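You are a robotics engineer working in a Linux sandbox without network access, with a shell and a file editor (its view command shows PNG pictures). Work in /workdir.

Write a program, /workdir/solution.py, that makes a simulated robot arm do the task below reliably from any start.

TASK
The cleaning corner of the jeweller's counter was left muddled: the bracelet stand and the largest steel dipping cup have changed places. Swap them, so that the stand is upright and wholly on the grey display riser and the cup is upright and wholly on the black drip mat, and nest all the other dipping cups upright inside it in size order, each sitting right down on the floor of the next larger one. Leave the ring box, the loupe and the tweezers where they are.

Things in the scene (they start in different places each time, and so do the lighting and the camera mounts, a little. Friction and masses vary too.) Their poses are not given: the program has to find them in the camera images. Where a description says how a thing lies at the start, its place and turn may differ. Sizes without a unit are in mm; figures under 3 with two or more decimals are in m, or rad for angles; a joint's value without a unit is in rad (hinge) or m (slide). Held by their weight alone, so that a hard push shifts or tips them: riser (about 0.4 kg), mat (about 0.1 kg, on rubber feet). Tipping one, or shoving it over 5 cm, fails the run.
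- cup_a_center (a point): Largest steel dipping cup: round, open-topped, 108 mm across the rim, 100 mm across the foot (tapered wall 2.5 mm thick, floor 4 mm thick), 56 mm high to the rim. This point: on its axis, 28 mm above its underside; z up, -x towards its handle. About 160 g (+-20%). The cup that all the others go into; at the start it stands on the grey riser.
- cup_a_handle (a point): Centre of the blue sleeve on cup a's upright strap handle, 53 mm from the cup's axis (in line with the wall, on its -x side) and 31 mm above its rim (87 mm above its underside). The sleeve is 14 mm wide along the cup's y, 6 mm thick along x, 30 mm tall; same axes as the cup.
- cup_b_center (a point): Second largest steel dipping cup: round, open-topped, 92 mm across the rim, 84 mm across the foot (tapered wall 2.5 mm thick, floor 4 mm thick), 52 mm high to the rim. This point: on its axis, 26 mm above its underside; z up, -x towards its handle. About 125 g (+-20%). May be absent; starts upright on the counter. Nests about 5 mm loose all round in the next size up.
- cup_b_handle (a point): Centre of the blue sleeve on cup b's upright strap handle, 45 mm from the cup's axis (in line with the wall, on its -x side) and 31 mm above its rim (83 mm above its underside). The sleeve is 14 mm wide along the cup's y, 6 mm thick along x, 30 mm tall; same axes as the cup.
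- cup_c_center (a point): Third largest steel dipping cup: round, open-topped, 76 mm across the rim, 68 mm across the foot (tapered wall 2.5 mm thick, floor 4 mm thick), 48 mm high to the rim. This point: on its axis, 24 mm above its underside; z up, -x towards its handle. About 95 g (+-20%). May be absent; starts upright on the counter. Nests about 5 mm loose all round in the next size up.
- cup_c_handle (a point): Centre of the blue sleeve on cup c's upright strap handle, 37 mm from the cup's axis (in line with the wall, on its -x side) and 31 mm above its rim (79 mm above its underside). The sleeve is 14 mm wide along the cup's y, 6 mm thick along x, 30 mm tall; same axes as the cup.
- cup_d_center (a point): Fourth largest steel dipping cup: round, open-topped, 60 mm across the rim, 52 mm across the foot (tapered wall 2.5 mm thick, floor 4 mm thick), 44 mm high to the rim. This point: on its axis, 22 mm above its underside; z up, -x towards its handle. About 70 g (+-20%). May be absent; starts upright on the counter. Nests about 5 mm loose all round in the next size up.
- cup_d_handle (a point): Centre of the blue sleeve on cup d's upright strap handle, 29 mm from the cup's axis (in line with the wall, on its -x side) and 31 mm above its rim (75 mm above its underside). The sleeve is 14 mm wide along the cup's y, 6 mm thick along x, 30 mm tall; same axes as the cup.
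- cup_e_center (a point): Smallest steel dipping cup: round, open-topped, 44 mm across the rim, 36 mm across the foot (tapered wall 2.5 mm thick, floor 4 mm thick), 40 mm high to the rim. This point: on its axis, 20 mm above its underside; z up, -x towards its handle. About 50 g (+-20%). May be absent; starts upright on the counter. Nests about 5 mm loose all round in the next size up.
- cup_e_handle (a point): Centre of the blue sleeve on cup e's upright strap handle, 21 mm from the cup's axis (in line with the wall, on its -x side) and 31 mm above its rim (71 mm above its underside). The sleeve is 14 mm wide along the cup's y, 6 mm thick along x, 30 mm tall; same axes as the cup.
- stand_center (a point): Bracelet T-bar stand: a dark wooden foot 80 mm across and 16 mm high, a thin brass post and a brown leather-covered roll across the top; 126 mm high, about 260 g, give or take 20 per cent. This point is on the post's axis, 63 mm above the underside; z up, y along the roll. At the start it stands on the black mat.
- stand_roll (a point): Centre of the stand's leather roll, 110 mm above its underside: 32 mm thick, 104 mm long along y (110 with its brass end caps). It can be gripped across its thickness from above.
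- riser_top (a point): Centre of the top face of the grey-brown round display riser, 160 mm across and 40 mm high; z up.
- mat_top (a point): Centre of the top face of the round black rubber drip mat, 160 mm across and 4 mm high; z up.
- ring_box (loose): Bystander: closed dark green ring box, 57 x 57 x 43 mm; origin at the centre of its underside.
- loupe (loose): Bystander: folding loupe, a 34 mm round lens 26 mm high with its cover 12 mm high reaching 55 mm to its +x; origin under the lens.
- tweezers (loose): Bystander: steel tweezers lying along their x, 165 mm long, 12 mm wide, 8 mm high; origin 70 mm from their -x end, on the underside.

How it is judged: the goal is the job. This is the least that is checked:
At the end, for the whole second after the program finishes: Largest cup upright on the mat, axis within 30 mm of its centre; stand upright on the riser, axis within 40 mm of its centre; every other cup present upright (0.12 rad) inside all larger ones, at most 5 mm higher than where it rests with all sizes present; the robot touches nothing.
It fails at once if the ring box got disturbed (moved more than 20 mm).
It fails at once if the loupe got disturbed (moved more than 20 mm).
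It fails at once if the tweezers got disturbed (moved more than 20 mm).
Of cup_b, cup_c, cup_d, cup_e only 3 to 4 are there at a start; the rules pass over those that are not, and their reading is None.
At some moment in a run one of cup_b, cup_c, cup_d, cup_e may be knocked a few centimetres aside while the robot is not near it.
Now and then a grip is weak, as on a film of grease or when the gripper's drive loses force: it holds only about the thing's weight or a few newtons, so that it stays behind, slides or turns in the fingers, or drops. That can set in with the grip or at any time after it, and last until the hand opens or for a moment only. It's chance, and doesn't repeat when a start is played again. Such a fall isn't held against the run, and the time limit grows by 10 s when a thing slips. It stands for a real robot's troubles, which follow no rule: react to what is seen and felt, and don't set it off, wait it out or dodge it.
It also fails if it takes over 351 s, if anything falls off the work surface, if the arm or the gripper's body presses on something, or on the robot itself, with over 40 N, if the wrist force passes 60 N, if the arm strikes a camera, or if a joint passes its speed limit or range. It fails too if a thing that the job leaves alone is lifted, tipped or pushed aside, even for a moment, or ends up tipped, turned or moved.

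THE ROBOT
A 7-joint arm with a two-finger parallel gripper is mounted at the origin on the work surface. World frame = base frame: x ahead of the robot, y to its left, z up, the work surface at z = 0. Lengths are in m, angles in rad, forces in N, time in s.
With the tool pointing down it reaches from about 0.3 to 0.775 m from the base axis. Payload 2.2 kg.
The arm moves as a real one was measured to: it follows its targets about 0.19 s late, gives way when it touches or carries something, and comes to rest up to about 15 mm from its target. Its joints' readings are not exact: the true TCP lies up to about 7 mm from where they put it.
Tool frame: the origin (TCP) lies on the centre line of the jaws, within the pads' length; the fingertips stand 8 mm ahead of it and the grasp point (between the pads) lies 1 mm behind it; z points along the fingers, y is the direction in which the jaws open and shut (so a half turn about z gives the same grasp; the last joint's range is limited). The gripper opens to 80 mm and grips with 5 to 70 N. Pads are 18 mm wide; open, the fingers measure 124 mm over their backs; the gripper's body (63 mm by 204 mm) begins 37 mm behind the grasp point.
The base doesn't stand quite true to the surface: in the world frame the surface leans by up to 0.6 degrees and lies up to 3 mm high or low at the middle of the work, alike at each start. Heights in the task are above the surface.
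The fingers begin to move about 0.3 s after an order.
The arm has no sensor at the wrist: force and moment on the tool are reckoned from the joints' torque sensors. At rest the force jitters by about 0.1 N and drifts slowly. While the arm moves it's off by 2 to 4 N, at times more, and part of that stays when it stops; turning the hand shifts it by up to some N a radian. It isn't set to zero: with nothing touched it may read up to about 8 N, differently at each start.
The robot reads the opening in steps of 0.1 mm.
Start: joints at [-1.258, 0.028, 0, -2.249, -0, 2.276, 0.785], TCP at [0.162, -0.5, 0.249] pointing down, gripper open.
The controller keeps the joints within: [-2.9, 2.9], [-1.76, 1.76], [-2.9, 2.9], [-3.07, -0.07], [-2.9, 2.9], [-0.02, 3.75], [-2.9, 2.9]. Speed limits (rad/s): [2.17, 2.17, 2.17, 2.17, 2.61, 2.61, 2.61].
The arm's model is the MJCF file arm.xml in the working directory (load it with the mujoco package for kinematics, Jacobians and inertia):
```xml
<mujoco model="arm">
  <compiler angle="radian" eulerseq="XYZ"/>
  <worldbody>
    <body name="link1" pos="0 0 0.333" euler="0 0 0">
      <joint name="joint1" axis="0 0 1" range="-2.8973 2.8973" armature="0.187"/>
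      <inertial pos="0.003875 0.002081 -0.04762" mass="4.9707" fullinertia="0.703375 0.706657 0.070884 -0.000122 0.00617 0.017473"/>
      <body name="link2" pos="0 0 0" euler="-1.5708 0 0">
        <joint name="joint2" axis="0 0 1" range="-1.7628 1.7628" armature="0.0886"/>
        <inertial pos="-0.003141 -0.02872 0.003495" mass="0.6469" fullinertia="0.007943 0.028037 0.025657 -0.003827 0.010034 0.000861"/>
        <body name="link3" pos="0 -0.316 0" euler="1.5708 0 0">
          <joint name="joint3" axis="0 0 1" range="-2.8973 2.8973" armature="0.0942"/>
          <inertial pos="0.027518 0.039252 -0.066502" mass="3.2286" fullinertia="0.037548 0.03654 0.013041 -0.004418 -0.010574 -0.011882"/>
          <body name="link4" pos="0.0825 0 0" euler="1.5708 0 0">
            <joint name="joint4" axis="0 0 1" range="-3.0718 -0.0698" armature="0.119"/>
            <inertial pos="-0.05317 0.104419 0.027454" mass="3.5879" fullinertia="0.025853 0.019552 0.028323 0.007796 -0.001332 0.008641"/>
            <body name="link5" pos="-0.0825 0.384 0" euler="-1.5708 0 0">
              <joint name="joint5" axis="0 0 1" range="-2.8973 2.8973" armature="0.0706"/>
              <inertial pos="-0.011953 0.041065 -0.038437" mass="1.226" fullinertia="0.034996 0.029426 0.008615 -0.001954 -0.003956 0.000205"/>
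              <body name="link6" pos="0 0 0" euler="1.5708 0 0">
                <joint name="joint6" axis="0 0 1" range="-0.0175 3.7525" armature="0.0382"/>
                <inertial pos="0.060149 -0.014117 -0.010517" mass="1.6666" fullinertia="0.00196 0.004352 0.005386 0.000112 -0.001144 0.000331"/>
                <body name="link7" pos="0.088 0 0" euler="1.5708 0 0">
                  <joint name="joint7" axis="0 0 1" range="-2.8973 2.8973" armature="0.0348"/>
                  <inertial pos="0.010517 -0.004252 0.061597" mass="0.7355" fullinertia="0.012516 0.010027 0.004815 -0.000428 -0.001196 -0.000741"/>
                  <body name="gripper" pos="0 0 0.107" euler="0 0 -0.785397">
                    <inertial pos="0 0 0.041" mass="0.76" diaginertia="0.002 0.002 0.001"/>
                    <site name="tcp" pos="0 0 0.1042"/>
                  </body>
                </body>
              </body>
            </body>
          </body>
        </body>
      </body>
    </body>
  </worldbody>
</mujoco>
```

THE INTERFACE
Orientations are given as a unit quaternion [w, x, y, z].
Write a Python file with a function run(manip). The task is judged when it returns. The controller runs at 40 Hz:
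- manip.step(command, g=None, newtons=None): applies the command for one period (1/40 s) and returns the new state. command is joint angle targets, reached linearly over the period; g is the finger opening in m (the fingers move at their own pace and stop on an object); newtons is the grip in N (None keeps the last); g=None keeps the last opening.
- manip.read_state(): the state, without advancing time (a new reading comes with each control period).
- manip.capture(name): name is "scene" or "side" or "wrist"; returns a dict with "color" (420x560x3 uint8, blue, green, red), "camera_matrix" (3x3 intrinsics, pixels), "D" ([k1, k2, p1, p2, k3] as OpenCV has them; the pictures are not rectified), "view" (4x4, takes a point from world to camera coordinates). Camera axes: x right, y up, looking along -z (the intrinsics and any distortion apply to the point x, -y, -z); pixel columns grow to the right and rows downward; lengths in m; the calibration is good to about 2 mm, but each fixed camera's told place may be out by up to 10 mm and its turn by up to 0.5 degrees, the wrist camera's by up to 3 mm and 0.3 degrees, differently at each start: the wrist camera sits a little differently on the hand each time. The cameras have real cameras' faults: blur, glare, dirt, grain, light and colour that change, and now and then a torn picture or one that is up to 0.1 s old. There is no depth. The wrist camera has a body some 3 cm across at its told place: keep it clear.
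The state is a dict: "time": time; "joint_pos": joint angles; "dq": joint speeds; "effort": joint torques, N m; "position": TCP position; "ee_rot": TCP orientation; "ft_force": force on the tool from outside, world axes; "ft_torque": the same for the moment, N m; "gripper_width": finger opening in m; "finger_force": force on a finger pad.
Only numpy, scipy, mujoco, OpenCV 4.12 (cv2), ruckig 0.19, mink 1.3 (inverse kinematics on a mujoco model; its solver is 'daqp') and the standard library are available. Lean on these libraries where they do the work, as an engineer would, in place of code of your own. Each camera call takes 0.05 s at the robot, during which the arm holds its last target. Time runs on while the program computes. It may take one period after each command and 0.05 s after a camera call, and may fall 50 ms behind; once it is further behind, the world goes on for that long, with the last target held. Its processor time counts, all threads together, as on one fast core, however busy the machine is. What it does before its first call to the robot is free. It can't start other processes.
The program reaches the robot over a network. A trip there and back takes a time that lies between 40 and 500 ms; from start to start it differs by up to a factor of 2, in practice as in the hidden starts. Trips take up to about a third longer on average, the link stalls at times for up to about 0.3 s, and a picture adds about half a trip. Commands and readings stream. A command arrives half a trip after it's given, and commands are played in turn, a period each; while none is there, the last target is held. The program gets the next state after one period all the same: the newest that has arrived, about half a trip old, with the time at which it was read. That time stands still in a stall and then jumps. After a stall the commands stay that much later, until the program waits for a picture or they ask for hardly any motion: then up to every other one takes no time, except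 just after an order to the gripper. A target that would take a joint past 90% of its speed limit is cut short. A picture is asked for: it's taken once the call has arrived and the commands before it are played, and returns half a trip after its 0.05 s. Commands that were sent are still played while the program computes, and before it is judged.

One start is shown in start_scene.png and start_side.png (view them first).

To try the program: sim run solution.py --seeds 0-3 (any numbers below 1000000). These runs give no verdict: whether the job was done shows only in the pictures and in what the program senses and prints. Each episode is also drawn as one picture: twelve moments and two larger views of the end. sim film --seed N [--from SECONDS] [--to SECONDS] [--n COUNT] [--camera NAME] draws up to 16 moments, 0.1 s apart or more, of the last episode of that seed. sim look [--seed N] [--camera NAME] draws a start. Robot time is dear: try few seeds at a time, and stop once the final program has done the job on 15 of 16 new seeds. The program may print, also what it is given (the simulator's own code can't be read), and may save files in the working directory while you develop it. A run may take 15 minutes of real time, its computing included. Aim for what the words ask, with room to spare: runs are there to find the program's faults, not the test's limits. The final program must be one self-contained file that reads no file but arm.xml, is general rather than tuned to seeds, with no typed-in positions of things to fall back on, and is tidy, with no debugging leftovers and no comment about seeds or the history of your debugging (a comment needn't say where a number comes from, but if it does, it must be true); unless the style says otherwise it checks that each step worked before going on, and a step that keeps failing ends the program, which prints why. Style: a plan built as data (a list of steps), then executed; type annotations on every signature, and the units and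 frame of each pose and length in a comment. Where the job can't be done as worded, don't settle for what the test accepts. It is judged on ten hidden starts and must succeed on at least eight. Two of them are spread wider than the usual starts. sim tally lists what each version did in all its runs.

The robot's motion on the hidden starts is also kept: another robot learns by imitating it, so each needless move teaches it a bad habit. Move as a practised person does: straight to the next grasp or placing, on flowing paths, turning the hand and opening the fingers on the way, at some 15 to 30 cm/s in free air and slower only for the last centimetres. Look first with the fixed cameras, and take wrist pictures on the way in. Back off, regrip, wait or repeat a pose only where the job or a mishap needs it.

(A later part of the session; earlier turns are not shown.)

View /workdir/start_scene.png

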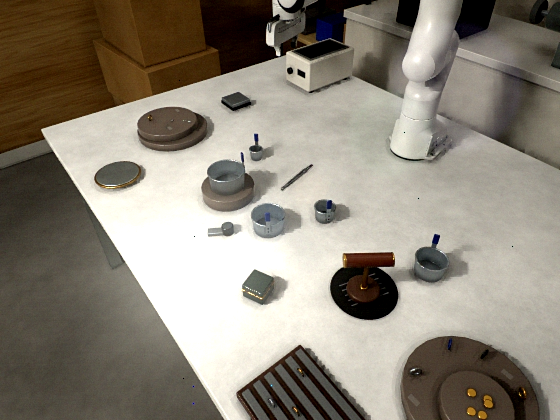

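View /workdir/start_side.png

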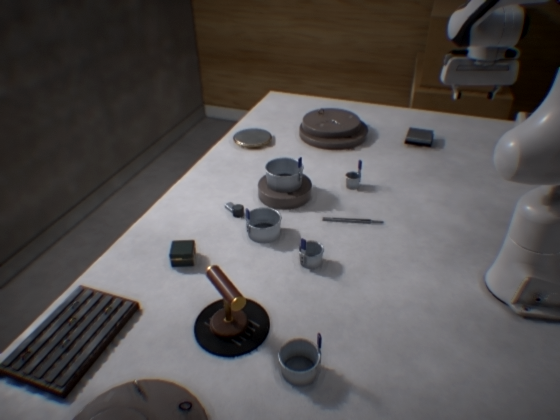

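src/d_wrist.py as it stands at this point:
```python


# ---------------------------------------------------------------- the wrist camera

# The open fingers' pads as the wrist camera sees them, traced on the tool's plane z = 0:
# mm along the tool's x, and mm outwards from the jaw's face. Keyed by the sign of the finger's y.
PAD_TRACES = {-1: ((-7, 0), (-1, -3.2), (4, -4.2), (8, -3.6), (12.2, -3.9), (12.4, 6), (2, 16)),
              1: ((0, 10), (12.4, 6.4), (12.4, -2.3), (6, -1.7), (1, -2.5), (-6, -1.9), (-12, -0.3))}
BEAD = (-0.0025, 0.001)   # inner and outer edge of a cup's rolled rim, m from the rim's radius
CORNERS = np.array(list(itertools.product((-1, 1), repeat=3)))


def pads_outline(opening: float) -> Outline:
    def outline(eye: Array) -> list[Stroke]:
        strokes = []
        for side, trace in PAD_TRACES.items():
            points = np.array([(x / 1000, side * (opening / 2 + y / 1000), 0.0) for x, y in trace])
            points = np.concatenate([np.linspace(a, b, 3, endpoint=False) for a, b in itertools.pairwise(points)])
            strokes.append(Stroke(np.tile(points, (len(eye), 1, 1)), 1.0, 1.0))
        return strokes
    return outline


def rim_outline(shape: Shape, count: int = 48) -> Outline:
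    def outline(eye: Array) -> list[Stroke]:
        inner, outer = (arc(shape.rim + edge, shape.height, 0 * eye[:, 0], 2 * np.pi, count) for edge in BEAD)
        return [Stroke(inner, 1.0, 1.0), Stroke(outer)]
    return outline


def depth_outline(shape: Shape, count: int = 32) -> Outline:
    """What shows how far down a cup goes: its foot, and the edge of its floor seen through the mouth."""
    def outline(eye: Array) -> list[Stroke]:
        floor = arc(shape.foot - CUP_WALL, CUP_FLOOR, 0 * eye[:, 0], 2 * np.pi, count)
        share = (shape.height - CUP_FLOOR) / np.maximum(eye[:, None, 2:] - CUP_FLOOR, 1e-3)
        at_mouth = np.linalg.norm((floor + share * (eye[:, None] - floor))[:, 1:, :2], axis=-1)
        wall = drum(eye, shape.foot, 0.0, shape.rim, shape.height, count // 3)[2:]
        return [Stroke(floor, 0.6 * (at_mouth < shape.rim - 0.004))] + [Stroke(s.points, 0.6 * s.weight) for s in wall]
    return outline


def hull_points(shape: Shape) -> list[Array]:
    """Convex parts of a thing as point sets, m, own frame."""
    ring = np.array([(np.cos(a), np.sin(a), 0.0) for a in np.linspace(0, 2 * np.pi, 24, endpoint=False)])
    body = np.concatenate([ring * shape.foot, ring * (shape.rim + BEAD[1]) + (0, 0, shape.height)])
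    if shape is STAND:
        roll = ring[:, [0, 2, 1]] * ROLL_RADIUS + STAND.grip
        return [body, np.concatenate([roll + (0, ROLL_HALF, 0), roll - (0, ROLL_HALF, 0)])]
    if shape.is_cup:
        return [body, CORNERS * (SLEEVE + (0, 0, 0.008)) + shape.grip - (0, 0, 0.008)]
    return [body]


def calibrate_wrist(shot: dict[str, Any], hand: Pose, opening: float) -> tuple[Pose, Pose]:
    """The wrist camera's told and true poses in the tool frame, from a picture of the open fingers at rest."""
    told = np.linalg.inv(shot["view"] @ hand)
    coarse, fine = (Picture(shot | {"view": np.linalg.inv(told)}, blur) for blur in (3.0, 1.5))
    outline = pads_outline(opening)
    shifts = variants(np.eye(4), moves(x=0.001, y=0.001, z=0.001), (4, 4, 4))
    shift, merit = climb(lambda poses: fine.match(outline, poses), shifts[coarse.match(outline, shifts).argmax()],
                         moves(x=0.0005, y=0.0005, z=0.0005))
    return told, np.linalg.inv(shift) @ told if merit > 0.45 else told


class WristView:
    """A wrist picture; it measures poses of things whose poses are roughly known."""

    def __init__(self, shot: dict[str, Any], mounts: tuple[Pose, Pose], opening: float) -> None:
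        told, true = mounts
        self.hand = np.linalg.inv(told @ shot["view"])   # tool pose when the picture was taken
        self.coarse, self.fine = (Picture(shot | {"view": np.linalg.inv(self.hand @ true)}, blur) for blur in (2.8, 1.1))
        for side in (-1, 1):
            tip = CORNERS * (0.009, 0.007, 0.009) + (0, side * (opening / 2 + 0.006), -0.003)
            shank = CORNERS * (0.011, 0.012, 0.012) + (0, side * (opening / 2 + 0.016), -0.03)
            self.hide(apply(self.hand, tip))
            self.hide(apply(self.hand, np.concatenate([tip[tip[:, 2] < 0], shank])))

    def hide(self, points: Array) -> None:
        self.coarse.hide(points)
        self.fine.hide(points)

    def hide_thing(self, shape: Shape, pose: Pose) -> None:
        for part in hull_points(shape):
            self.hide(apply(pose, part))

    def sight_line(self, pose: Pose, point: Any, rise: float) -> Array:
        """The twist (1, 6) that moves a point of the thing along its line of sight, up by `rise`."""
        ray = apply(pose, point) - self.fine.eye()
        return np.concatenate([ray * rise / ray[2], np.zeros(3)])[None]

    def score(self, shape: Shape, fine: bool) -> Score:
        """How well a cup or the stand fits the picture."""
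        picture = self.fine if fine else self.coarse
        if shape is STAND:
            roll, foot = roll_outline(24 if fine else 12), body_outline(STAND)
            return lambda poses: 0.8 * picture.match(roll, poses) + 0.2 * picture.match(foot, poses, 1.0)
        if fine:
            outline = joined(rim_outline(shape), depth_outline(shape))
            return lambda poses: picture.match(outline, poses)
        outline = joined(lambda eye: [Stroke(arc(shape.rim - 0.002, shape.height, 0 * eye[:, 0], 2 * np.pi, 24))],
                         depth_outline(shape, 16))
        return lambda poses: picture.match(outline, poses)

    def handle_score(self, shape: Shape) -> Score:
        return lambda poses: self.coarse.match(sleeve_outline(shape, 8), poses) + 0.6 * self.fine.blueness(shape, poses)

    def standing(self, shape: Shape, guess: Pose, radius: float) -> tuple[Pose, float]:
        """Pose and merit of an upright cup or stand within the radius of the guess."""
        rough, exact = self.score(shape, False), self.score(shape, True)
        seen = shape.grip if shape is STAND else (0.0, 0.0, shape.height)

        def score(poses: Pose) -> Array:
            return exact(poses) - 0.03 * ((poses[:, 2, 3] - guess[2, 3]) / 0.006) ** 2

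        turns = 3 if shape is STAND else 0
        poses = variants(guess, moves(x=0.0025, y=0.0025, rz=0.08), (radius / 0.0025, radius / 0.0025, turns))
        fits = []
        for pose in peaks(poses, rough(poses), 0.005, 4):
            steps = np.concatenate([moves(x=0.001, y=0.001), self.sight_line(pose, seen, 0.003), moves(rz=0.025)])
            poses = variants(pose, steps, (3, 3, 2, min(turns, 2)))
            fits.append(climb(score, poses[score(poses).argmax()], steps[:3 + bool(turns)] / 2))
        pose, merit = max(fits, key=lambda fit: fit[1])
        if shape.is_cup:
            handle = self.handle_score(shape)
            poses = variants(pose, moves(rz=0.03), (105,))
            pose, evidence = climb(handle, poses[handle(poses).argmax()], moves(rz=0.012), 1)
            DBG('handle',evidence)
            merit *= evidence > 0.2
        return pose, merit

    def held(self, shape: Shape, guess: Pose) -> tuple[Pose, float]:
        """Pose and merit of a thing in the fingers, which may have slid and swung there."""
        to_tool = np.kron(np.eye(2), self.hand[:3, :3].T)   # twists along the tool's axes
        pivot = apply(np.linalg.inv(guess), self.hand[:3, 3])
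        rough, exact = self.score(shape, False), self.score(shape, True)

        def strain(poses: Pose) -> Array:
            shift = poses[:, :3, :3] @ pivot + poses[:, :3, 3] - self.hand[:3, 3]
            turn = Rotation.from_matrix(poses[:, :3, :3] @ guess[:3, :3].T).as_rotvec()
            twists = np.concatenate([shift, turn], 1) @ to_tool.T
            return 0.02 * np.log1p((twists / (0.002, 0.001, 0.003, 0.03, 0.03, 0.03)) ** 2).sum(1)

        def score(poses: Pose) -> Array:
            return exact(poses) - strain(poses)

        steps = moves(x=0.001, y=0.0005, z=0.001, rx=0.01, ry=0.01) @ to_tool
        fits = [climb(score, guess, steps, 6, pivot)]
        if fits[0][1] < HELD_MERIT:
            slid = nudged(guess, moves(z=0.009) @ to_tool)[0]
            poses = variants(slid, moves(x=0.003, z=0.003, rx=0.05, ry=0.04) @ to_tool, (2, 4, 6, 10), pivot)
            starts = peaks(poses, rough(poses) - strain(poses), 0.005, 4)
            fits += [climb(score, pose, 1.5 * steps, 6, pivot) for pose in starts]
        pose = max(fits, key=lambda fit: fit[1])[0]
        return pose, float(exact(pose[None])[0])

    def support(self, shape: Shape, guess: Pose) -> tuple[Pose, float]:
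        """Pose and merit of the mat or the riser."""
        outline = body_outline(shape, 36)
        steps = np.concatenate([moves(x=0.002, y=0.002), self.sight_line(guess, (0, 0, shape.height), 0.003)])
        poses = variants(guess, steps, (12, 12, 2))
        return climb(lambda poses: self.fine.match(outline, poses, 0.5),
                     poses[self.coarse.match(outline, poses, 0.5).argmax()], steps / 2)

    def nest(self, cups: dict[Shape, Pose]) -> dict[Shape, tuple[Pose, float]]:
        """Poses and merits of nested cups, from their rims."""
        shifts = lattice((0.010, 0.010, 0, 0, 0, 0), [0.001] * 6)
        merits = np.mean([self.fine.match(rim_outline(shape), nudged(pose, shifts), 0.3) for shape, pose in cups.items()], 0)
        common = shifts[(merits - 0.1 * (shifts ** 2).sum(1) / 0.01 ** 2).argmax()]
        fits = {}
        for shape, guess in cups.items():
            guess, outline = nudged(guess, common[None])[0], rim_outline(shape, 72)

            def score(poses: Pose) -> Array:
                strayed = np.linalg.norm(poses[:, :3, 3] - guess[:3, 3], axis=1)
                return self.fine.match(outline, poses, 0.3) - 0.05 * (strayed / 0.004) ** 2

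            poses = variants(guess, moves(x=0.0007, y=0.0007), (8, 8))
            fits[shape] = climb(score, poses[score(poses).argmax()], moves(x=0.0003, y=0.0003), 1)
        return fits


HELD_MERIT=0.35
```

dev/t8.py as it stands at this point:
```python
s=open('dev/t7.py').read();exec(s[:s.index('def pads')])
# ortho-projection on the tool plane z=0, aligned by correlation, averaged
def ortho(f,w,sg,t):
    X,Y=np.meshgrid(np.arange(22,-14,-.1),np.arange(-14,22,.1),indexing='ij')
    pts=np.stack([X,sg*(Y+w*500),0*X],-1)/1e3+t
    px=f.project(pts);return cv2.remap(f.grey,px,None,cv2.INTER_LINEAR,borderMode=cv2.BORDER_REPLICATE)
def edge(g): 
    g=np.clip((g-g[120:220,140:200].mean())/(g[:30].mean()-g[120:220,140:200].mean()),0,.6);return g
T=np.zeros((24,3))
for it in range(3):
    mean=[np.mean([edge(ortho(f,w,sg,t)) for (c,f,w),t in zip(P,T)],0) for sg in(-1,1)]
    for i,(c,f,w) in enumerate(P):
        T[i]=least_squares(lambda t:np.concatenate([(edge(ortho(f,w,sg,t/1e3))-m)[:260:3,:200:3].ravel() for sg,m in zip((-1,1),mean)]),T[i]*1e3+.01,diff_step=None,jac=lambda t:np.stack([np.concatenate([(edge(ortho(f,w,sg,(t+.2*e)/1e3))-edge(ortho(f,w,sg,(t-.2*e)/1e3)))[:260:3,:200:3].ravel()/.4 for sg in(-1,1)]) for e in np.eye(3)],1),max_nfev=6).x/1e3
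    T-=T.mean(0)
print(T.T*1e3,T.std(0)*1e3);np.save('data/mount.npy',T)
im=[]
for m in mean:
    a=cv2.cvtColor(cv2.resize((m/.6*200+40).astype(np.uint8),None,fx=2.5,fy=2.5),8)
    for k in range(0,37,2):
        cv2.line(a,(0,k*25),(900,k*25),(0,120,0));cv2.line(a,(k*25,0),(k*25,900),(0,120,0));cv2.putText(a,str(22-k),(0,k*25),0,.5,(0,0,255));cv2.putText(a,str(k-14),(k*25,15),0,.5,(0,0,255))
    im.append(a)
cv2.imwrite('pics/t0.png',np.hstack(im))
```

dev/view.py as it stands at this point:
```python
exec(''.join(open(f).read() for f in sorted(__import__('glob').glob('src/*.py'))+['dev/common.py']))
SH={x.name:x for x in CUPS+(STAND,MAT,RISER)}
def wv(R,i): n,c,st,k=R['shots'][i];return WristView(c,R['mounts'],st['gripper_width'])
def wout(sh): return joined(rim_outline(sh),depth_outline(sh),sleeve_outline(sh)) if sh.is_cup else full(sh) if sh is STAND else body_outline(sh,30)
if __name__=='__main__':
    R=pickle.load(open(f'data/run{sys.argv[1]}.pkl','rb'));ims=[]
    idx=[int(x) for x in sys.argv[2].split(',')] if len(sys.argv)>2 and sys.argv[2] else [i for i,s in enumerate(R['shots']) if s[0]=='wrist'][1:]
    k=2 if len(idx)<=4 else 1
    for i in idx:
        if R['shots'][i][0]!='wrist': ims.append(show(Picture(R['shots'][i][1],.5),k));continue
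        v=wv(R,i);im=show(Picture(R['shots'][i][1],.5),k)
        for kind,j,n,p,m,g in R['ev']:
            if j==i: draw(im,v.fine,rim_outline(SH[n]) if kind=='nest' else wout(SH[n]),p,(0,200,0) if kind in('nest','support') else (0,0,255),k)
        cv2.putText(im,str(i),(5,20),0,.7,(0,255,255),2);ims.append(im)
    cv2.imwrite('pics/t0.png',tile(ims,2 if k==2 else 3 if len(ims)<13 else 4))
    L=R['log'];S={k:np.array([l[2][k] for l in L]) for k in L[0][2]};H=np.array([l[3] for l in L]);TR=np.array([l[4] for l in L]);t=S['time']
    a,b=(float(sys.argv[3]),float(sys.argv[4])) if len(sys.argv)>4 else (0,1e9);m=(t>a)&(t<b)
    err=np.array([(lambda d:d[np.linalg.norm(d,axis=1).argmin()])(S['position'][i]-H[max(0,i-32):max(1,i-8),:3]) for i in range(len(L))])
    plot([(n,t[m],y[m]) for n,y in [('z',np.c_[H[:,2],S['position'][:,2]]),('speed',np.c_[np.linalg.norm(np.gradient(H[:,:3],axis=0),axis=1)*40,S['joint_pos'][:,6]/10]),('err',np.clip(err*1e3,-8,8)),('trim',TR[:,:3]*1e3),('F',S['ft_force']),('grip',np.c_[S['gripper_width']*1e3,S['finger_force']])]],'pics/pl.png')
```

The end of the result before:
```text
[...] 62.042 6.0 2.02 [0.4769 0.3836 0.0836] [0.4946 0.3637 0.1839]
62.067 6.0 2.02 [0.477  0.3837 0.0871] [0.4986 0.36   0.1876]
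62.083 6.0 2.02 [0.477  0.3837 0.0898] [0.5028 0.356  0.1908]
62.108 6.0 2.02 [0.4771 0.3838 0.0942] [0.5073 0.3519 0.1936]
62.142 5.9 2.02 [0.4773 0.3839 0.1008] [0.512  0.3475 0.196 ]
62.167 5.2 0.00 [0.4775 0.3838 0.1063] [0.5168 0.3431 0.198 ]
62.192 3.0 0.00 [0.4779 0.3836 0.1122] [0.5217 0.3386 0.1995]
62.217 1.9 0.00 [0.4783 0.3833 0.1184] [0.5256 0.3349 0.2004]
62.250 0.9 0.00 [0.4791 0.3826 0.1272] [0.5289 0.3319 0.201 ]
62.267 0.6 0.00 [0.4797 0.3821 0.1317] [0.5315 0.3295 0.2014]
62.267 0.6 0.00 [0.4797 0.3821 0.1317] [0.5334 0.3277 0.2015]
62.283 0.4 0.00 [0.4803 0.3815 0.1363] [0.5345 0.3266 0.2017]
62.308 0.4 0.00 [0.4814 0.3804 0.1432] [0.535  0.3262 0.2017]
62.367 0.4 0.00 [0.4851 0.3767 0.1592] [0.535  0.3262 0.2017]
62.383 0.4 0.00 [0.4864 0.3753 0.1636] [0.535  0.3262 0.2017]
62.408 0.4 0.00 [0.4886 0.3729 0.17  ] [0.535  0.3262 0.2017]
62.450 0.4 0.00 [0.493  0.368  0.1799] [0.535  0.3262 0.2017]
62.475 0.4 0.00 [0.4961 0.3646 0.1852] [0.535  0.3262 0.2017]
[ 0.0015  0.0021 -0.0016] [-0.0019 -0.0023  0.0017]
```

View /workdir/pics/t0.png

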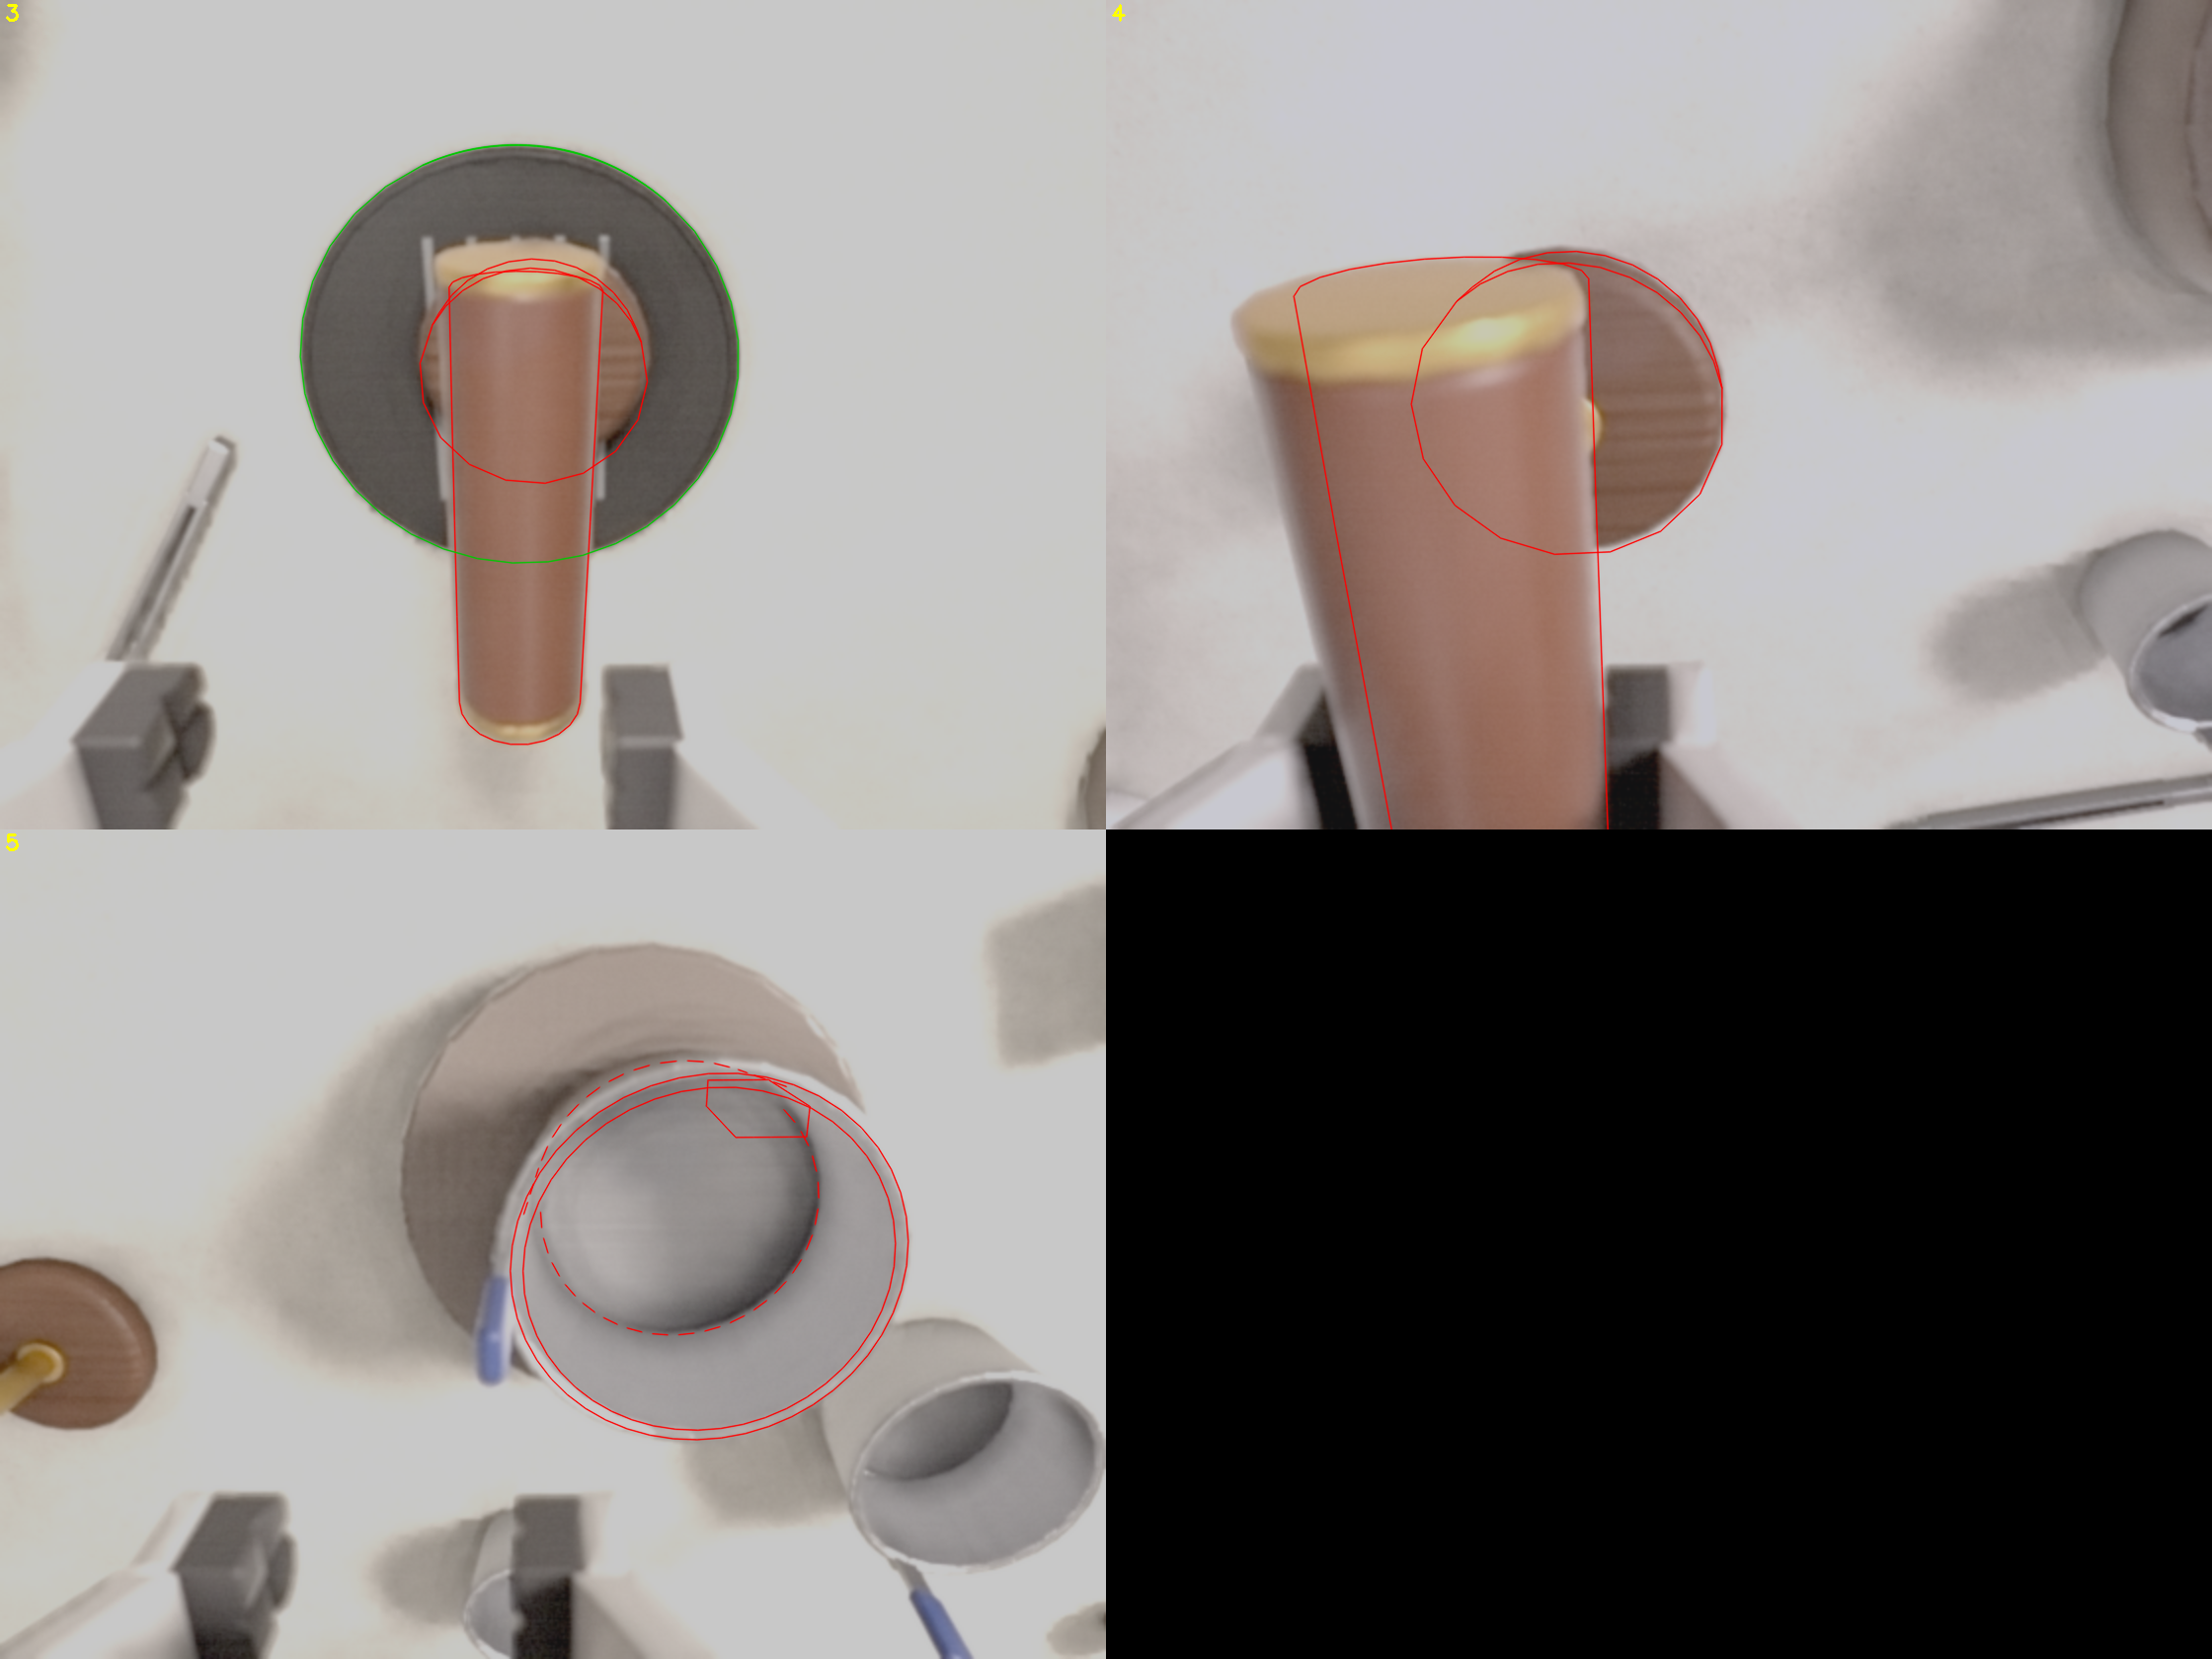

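```bash
cd /workdir; python3 - <<'E'
s=open('src/d_wrist.py').read()
a=s.index('    def handle_score');b=s.index('    def held(')
s=s[:a]+'''    def handle_score(self, shape: Shape) -> Score:
        return lambda poses: self.coarse.match(sleeve_outline(shape, 8), poses) + 0.6 * self.fine.blueness(shape, poses)

    def with_handle(self, shape: Shape, pose: Pose) -> tuple[Pose, float]:
        """The cup's pose turned about its axis to where its handle is seen, and the evidence for that."""
        poses = pose @ upright((0, 0, 0), np.arange(-np.pi, np.pi, 0.03))
        poses = poses[self.handle_score(shape)(poses).argmax()] @ upright((0, 0, 0), np.linspace(-0.03, 0.03, 7))
        evidence = self.handle_score(shape)(poses)
        return poses[evidence.argmax()], float(evidence.max())

    def standing(self, shape: Shape, guess: Pose, radius: float) -> tuple[Pose, float]:
        """Pose and merit of an upright cup or stand within the radius of the guess."""
        rough, exact = self.score(shape, False), self.score(shape, True)
        seen = shape.grip if shape is STAND else (0.0, 0.0, shape.height)

        def score(poses: Pose) -> Array:
            return exact(poses) - 0.02 * ((poses[:, 2, 3] - guess[2, 3]) / 0.006) ** 2

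        turns = 3 if shape is STAND else 0
        poses = variants(guess, moves(x=0.0025, y=0.0025, rz=0.08), (radius / 0.0025, radius / 0.0025, turns))
        fits = []
        for pose in peaks(poses, rough(poses), 0.006, 3):
            steps = np.concatenate([moves(x=0.0008, y=0.0008), self.sight_line(pose, seen, 0.002), moves(rz=0.02)])
            pose, _ = climb(rough, pose, 2 * steps[:3 + bool(turns)], 3)
            poses = variants(pose, steps, (3, 3, 4, min(turns, 1)))
            pose, merit = climb(score, poses[score(poses).argmax()], steps[:3 + bool(turns)] / 2)
            if shape.is_cup:
                pose, evidence = self.with_handle(shape, pose)
                merit *= min(1.0, 0.4 + evidence)
            fits.append((pose, merit))
        return max(fits, key=lambda fit: fit[1])

'''+s[b:]
s=s.replace("poses = variants(guess, steps, (12, 12, 2))","poses = variants(guess, steps, (14, 14, 4))")
open('src/d_wrist.py','w').write(s)
E
cat > dev/t9.py <<'E'
__name__='x';exec(open('dev/view.py').read())
np.set_printoptions(precision=2,suppress=True,linewidth=170)
from scipy.optimize import minimize
R=pickle.load(open('data/run1.pkl','rb'));told=R['mounts'][0];MT=np.load('data/mount.npy')
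items=[]
for f,sd in(('4297777',0),('4271093',1),('4406720',7)):
    d=pickle.load(open(f'data/old/id_{f}.pkl','rb'));tr=upright(-MT[sd])@told
    for n,c,s in d['shots']:
        v=WristView(c,(told,tr),.04)
        if n=='stand':
            m,mm=v.support(MAT,d['th']['mat']);lev=m[2,3];print('mat',lev,mm)
        if n=='cup a':
            m,mm=v.support(RISER,upright((0,0,lev))@d['th']['riser']);print('riser',m[2,3],mm)
        items.append((v,SH[n],upright((0,0,lev))@d['th'][n]))
ims=[];fit=[]
for v,sh,g in items:
    t=time.process_time();p,m=v.standing(sh,g,.025);print(sh.name,'%.2f'%m,(p-g)[:3,3]*1e3,'%.2f'%(time.process_time()-t));fit.append(p)
    im=show(v.fine,2);draw(im,v.fine,wout(sh),p,(0,0,255),2);c=(v.fine.project(apply(p,(0,0,.09 if sh is STAND else .05)))*2).astype(int);c=np.clip(c,[250,280],[870,560]);ims.append(im[c[1]-280:c[1]+280,c[0]-250:c[0]+250])
cv2.imwrite('pics/t0.png',tile(ims,4))
E
python3 dev/t9.py
```

View /workdir/pics/t0.png

```text
Traceback (most recent call last):
  File "/workdir/dev/t9.py", line 1, in <module>
    __name__='x';exec(open('dev/view.py').read())
                 ~~~~^^^^^^^^^^^^^^^^^^^^^^^^^^^^
  File "<string>", line 1, in <module>
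  File "<string>", line 35, in <module>
AttributeError: 'NoneType' object has no attribute '__dict__'. Did you mean: '__dir__'?
```

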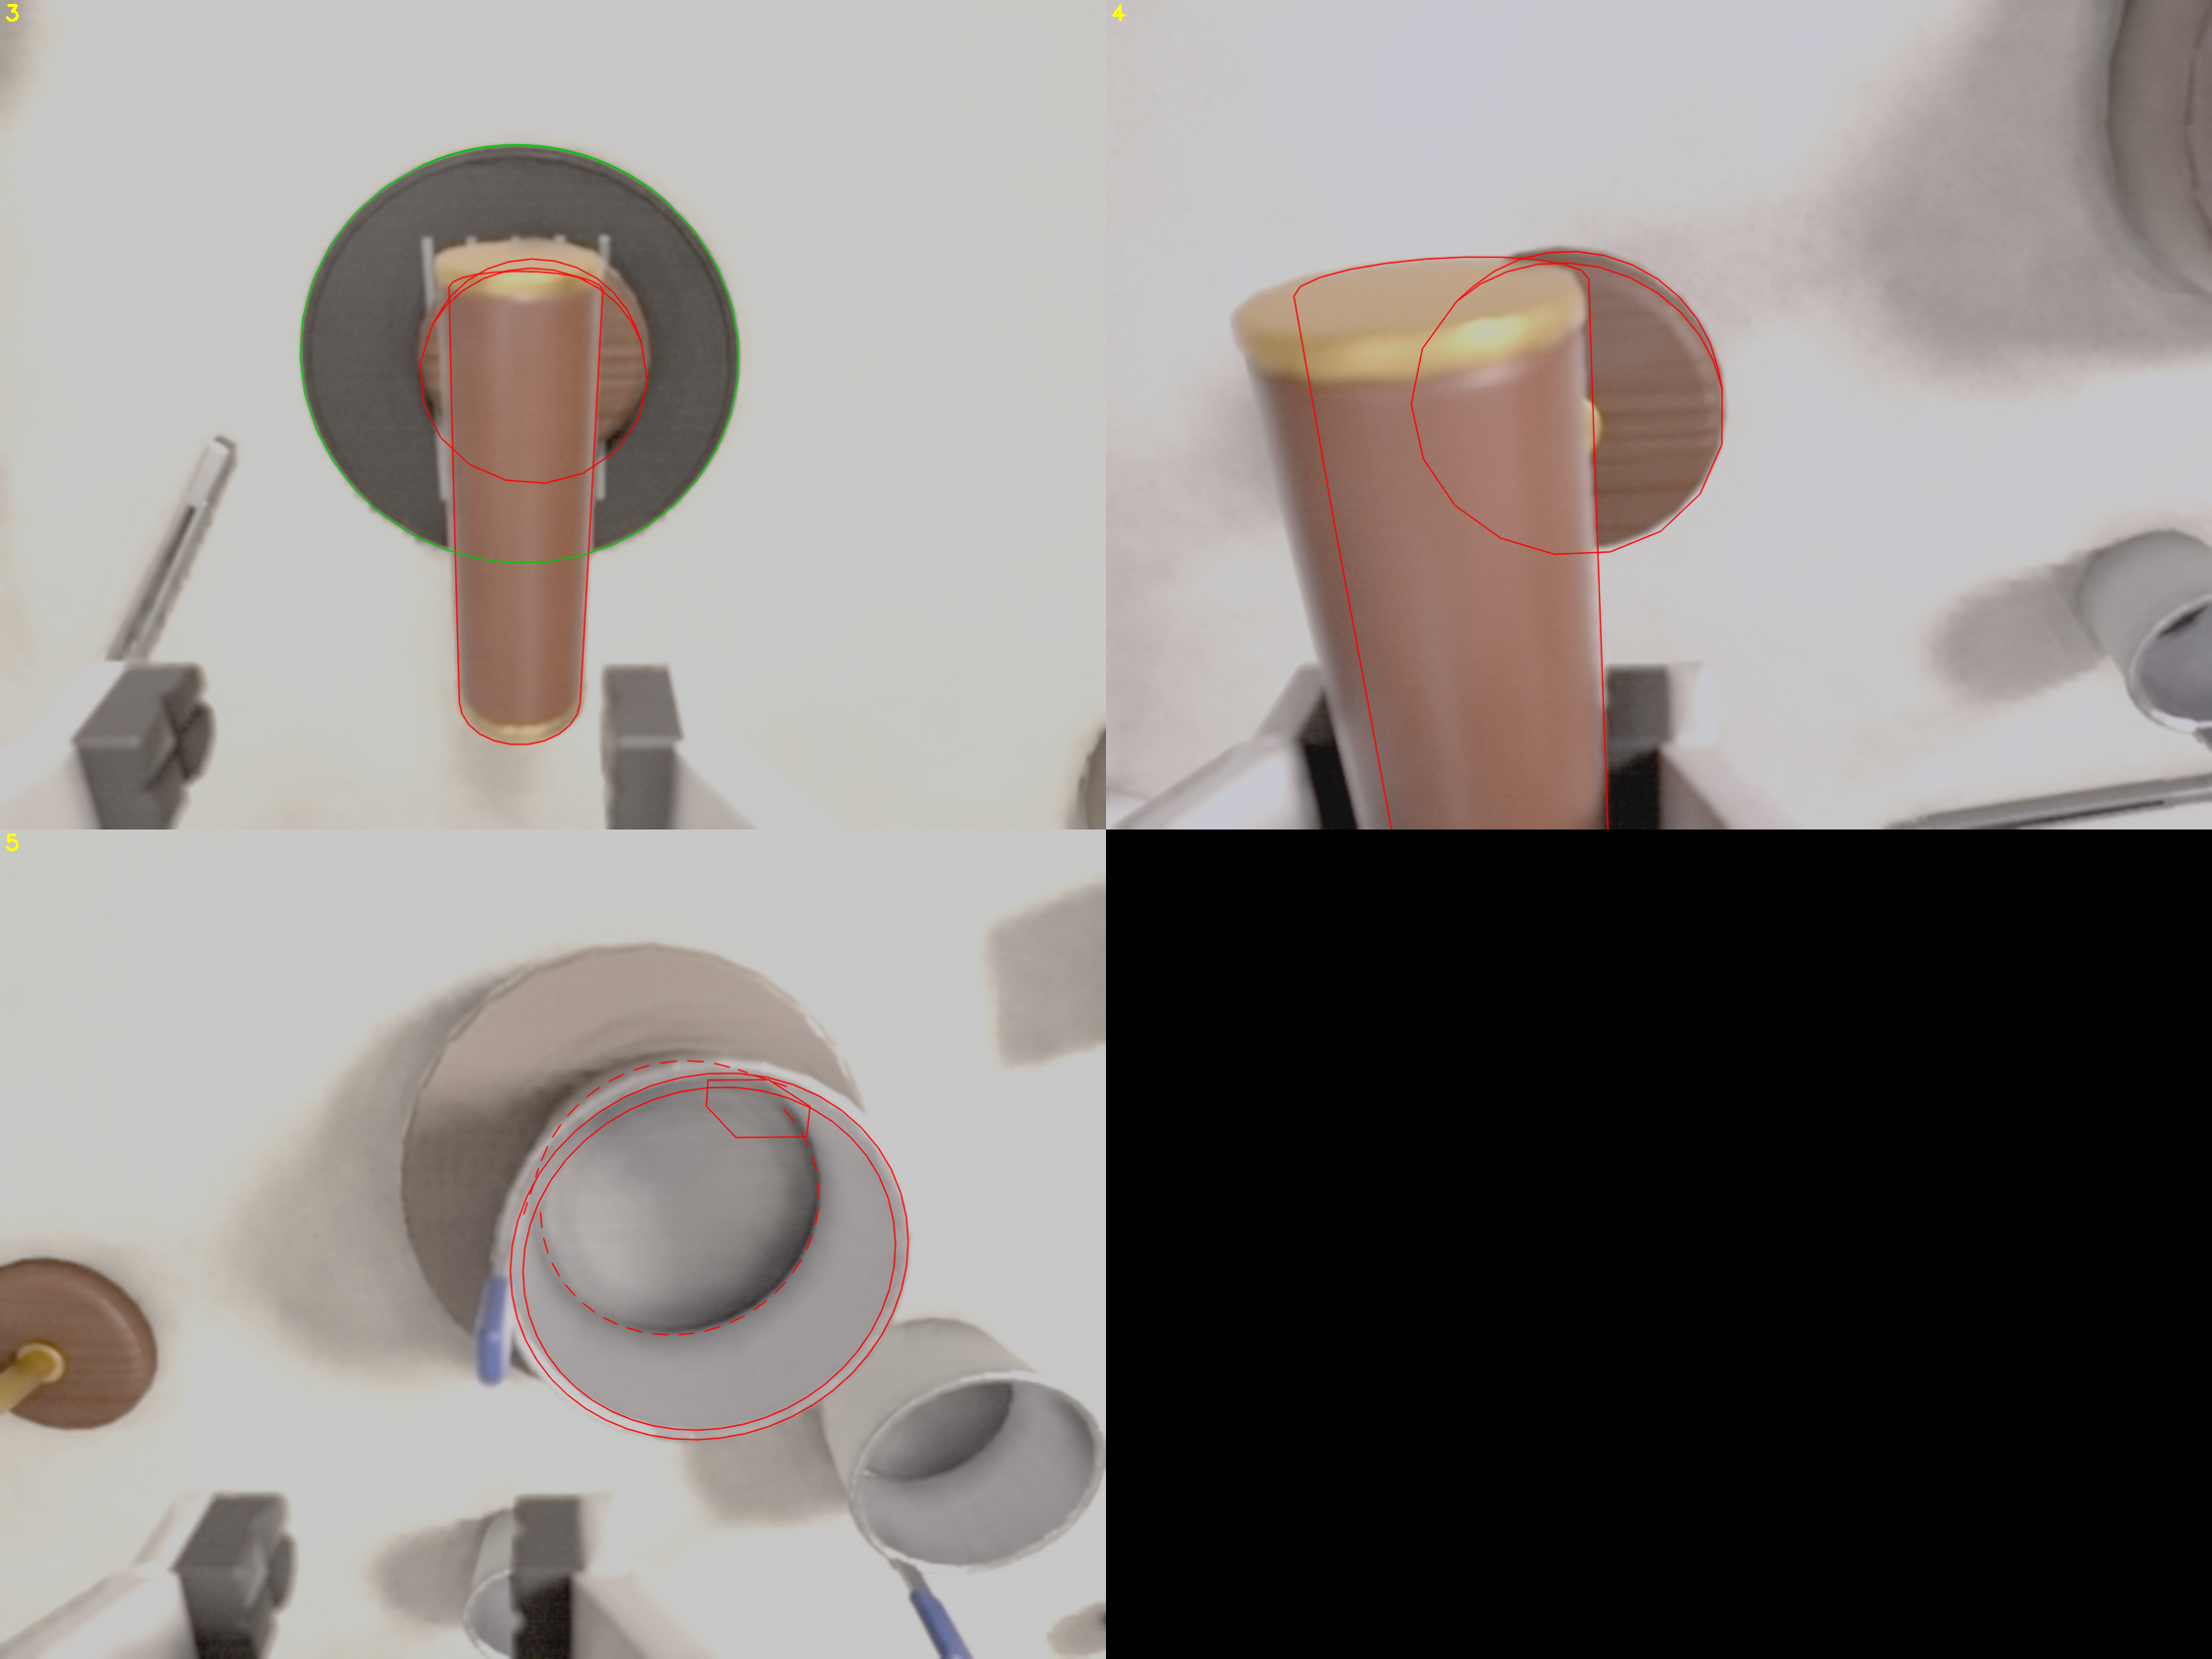

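```bash
cd /workdir; sed -i '/from __future__/,+1d' src/a_head.py; python3 dev/t9.py
```

View /workdir/pics/t0.png

```text
mat 0.0029324999999999998 0.7597537040710449
riser 0.0029999999999999996 0.37779301404953003
mat 0.0105 0.7388955950737
riser 0.002175 0.5112630128860474
mat 0.0083925 0.7552005052566528
riser 0.0011100000000000003 0.4625975787639618
stand 0.55 [ 7.02 -6.58  0.16] 0.26
cup a 0.34 [10.72 -2.18  3.74] 0.15
cup b 0.49 [12.05 -5.69  5.05] 0.14
cup c 0.43 [10.28  1.3   5.22] 0.14
cup d 0.46 [13.52 -5.36  3.43] 0.19
stand 0.48 [ 5.1   5.54 -2.29] 0.44
cup a 0.44 [ 4.96 -9.31 -4.73] 0.30
cup b 0.35 [ 7.23 -0.21 -2.61] 0.18
cup c 0.38 [ 2.58 -6.21 -3.84] 0.13
cup d 0.45 [ 6.65  0.23 -4.53] 0.13
cup e 0.40 [9.09 6.19 1.96] 0.13
stand 0.50 [ 9.26 -3.61 -3.75] 0.29
cup a 0.49 [  8.62 -14.28  -3.61] 0.15
cup b 0.49 [  5.76 -17.53  -6.86] 0.14
cup c 0.47 [10.9  -3.09  2.06] 0.14
cup e 0.41 [11.12 -7.01 -1.11] 0.13
```

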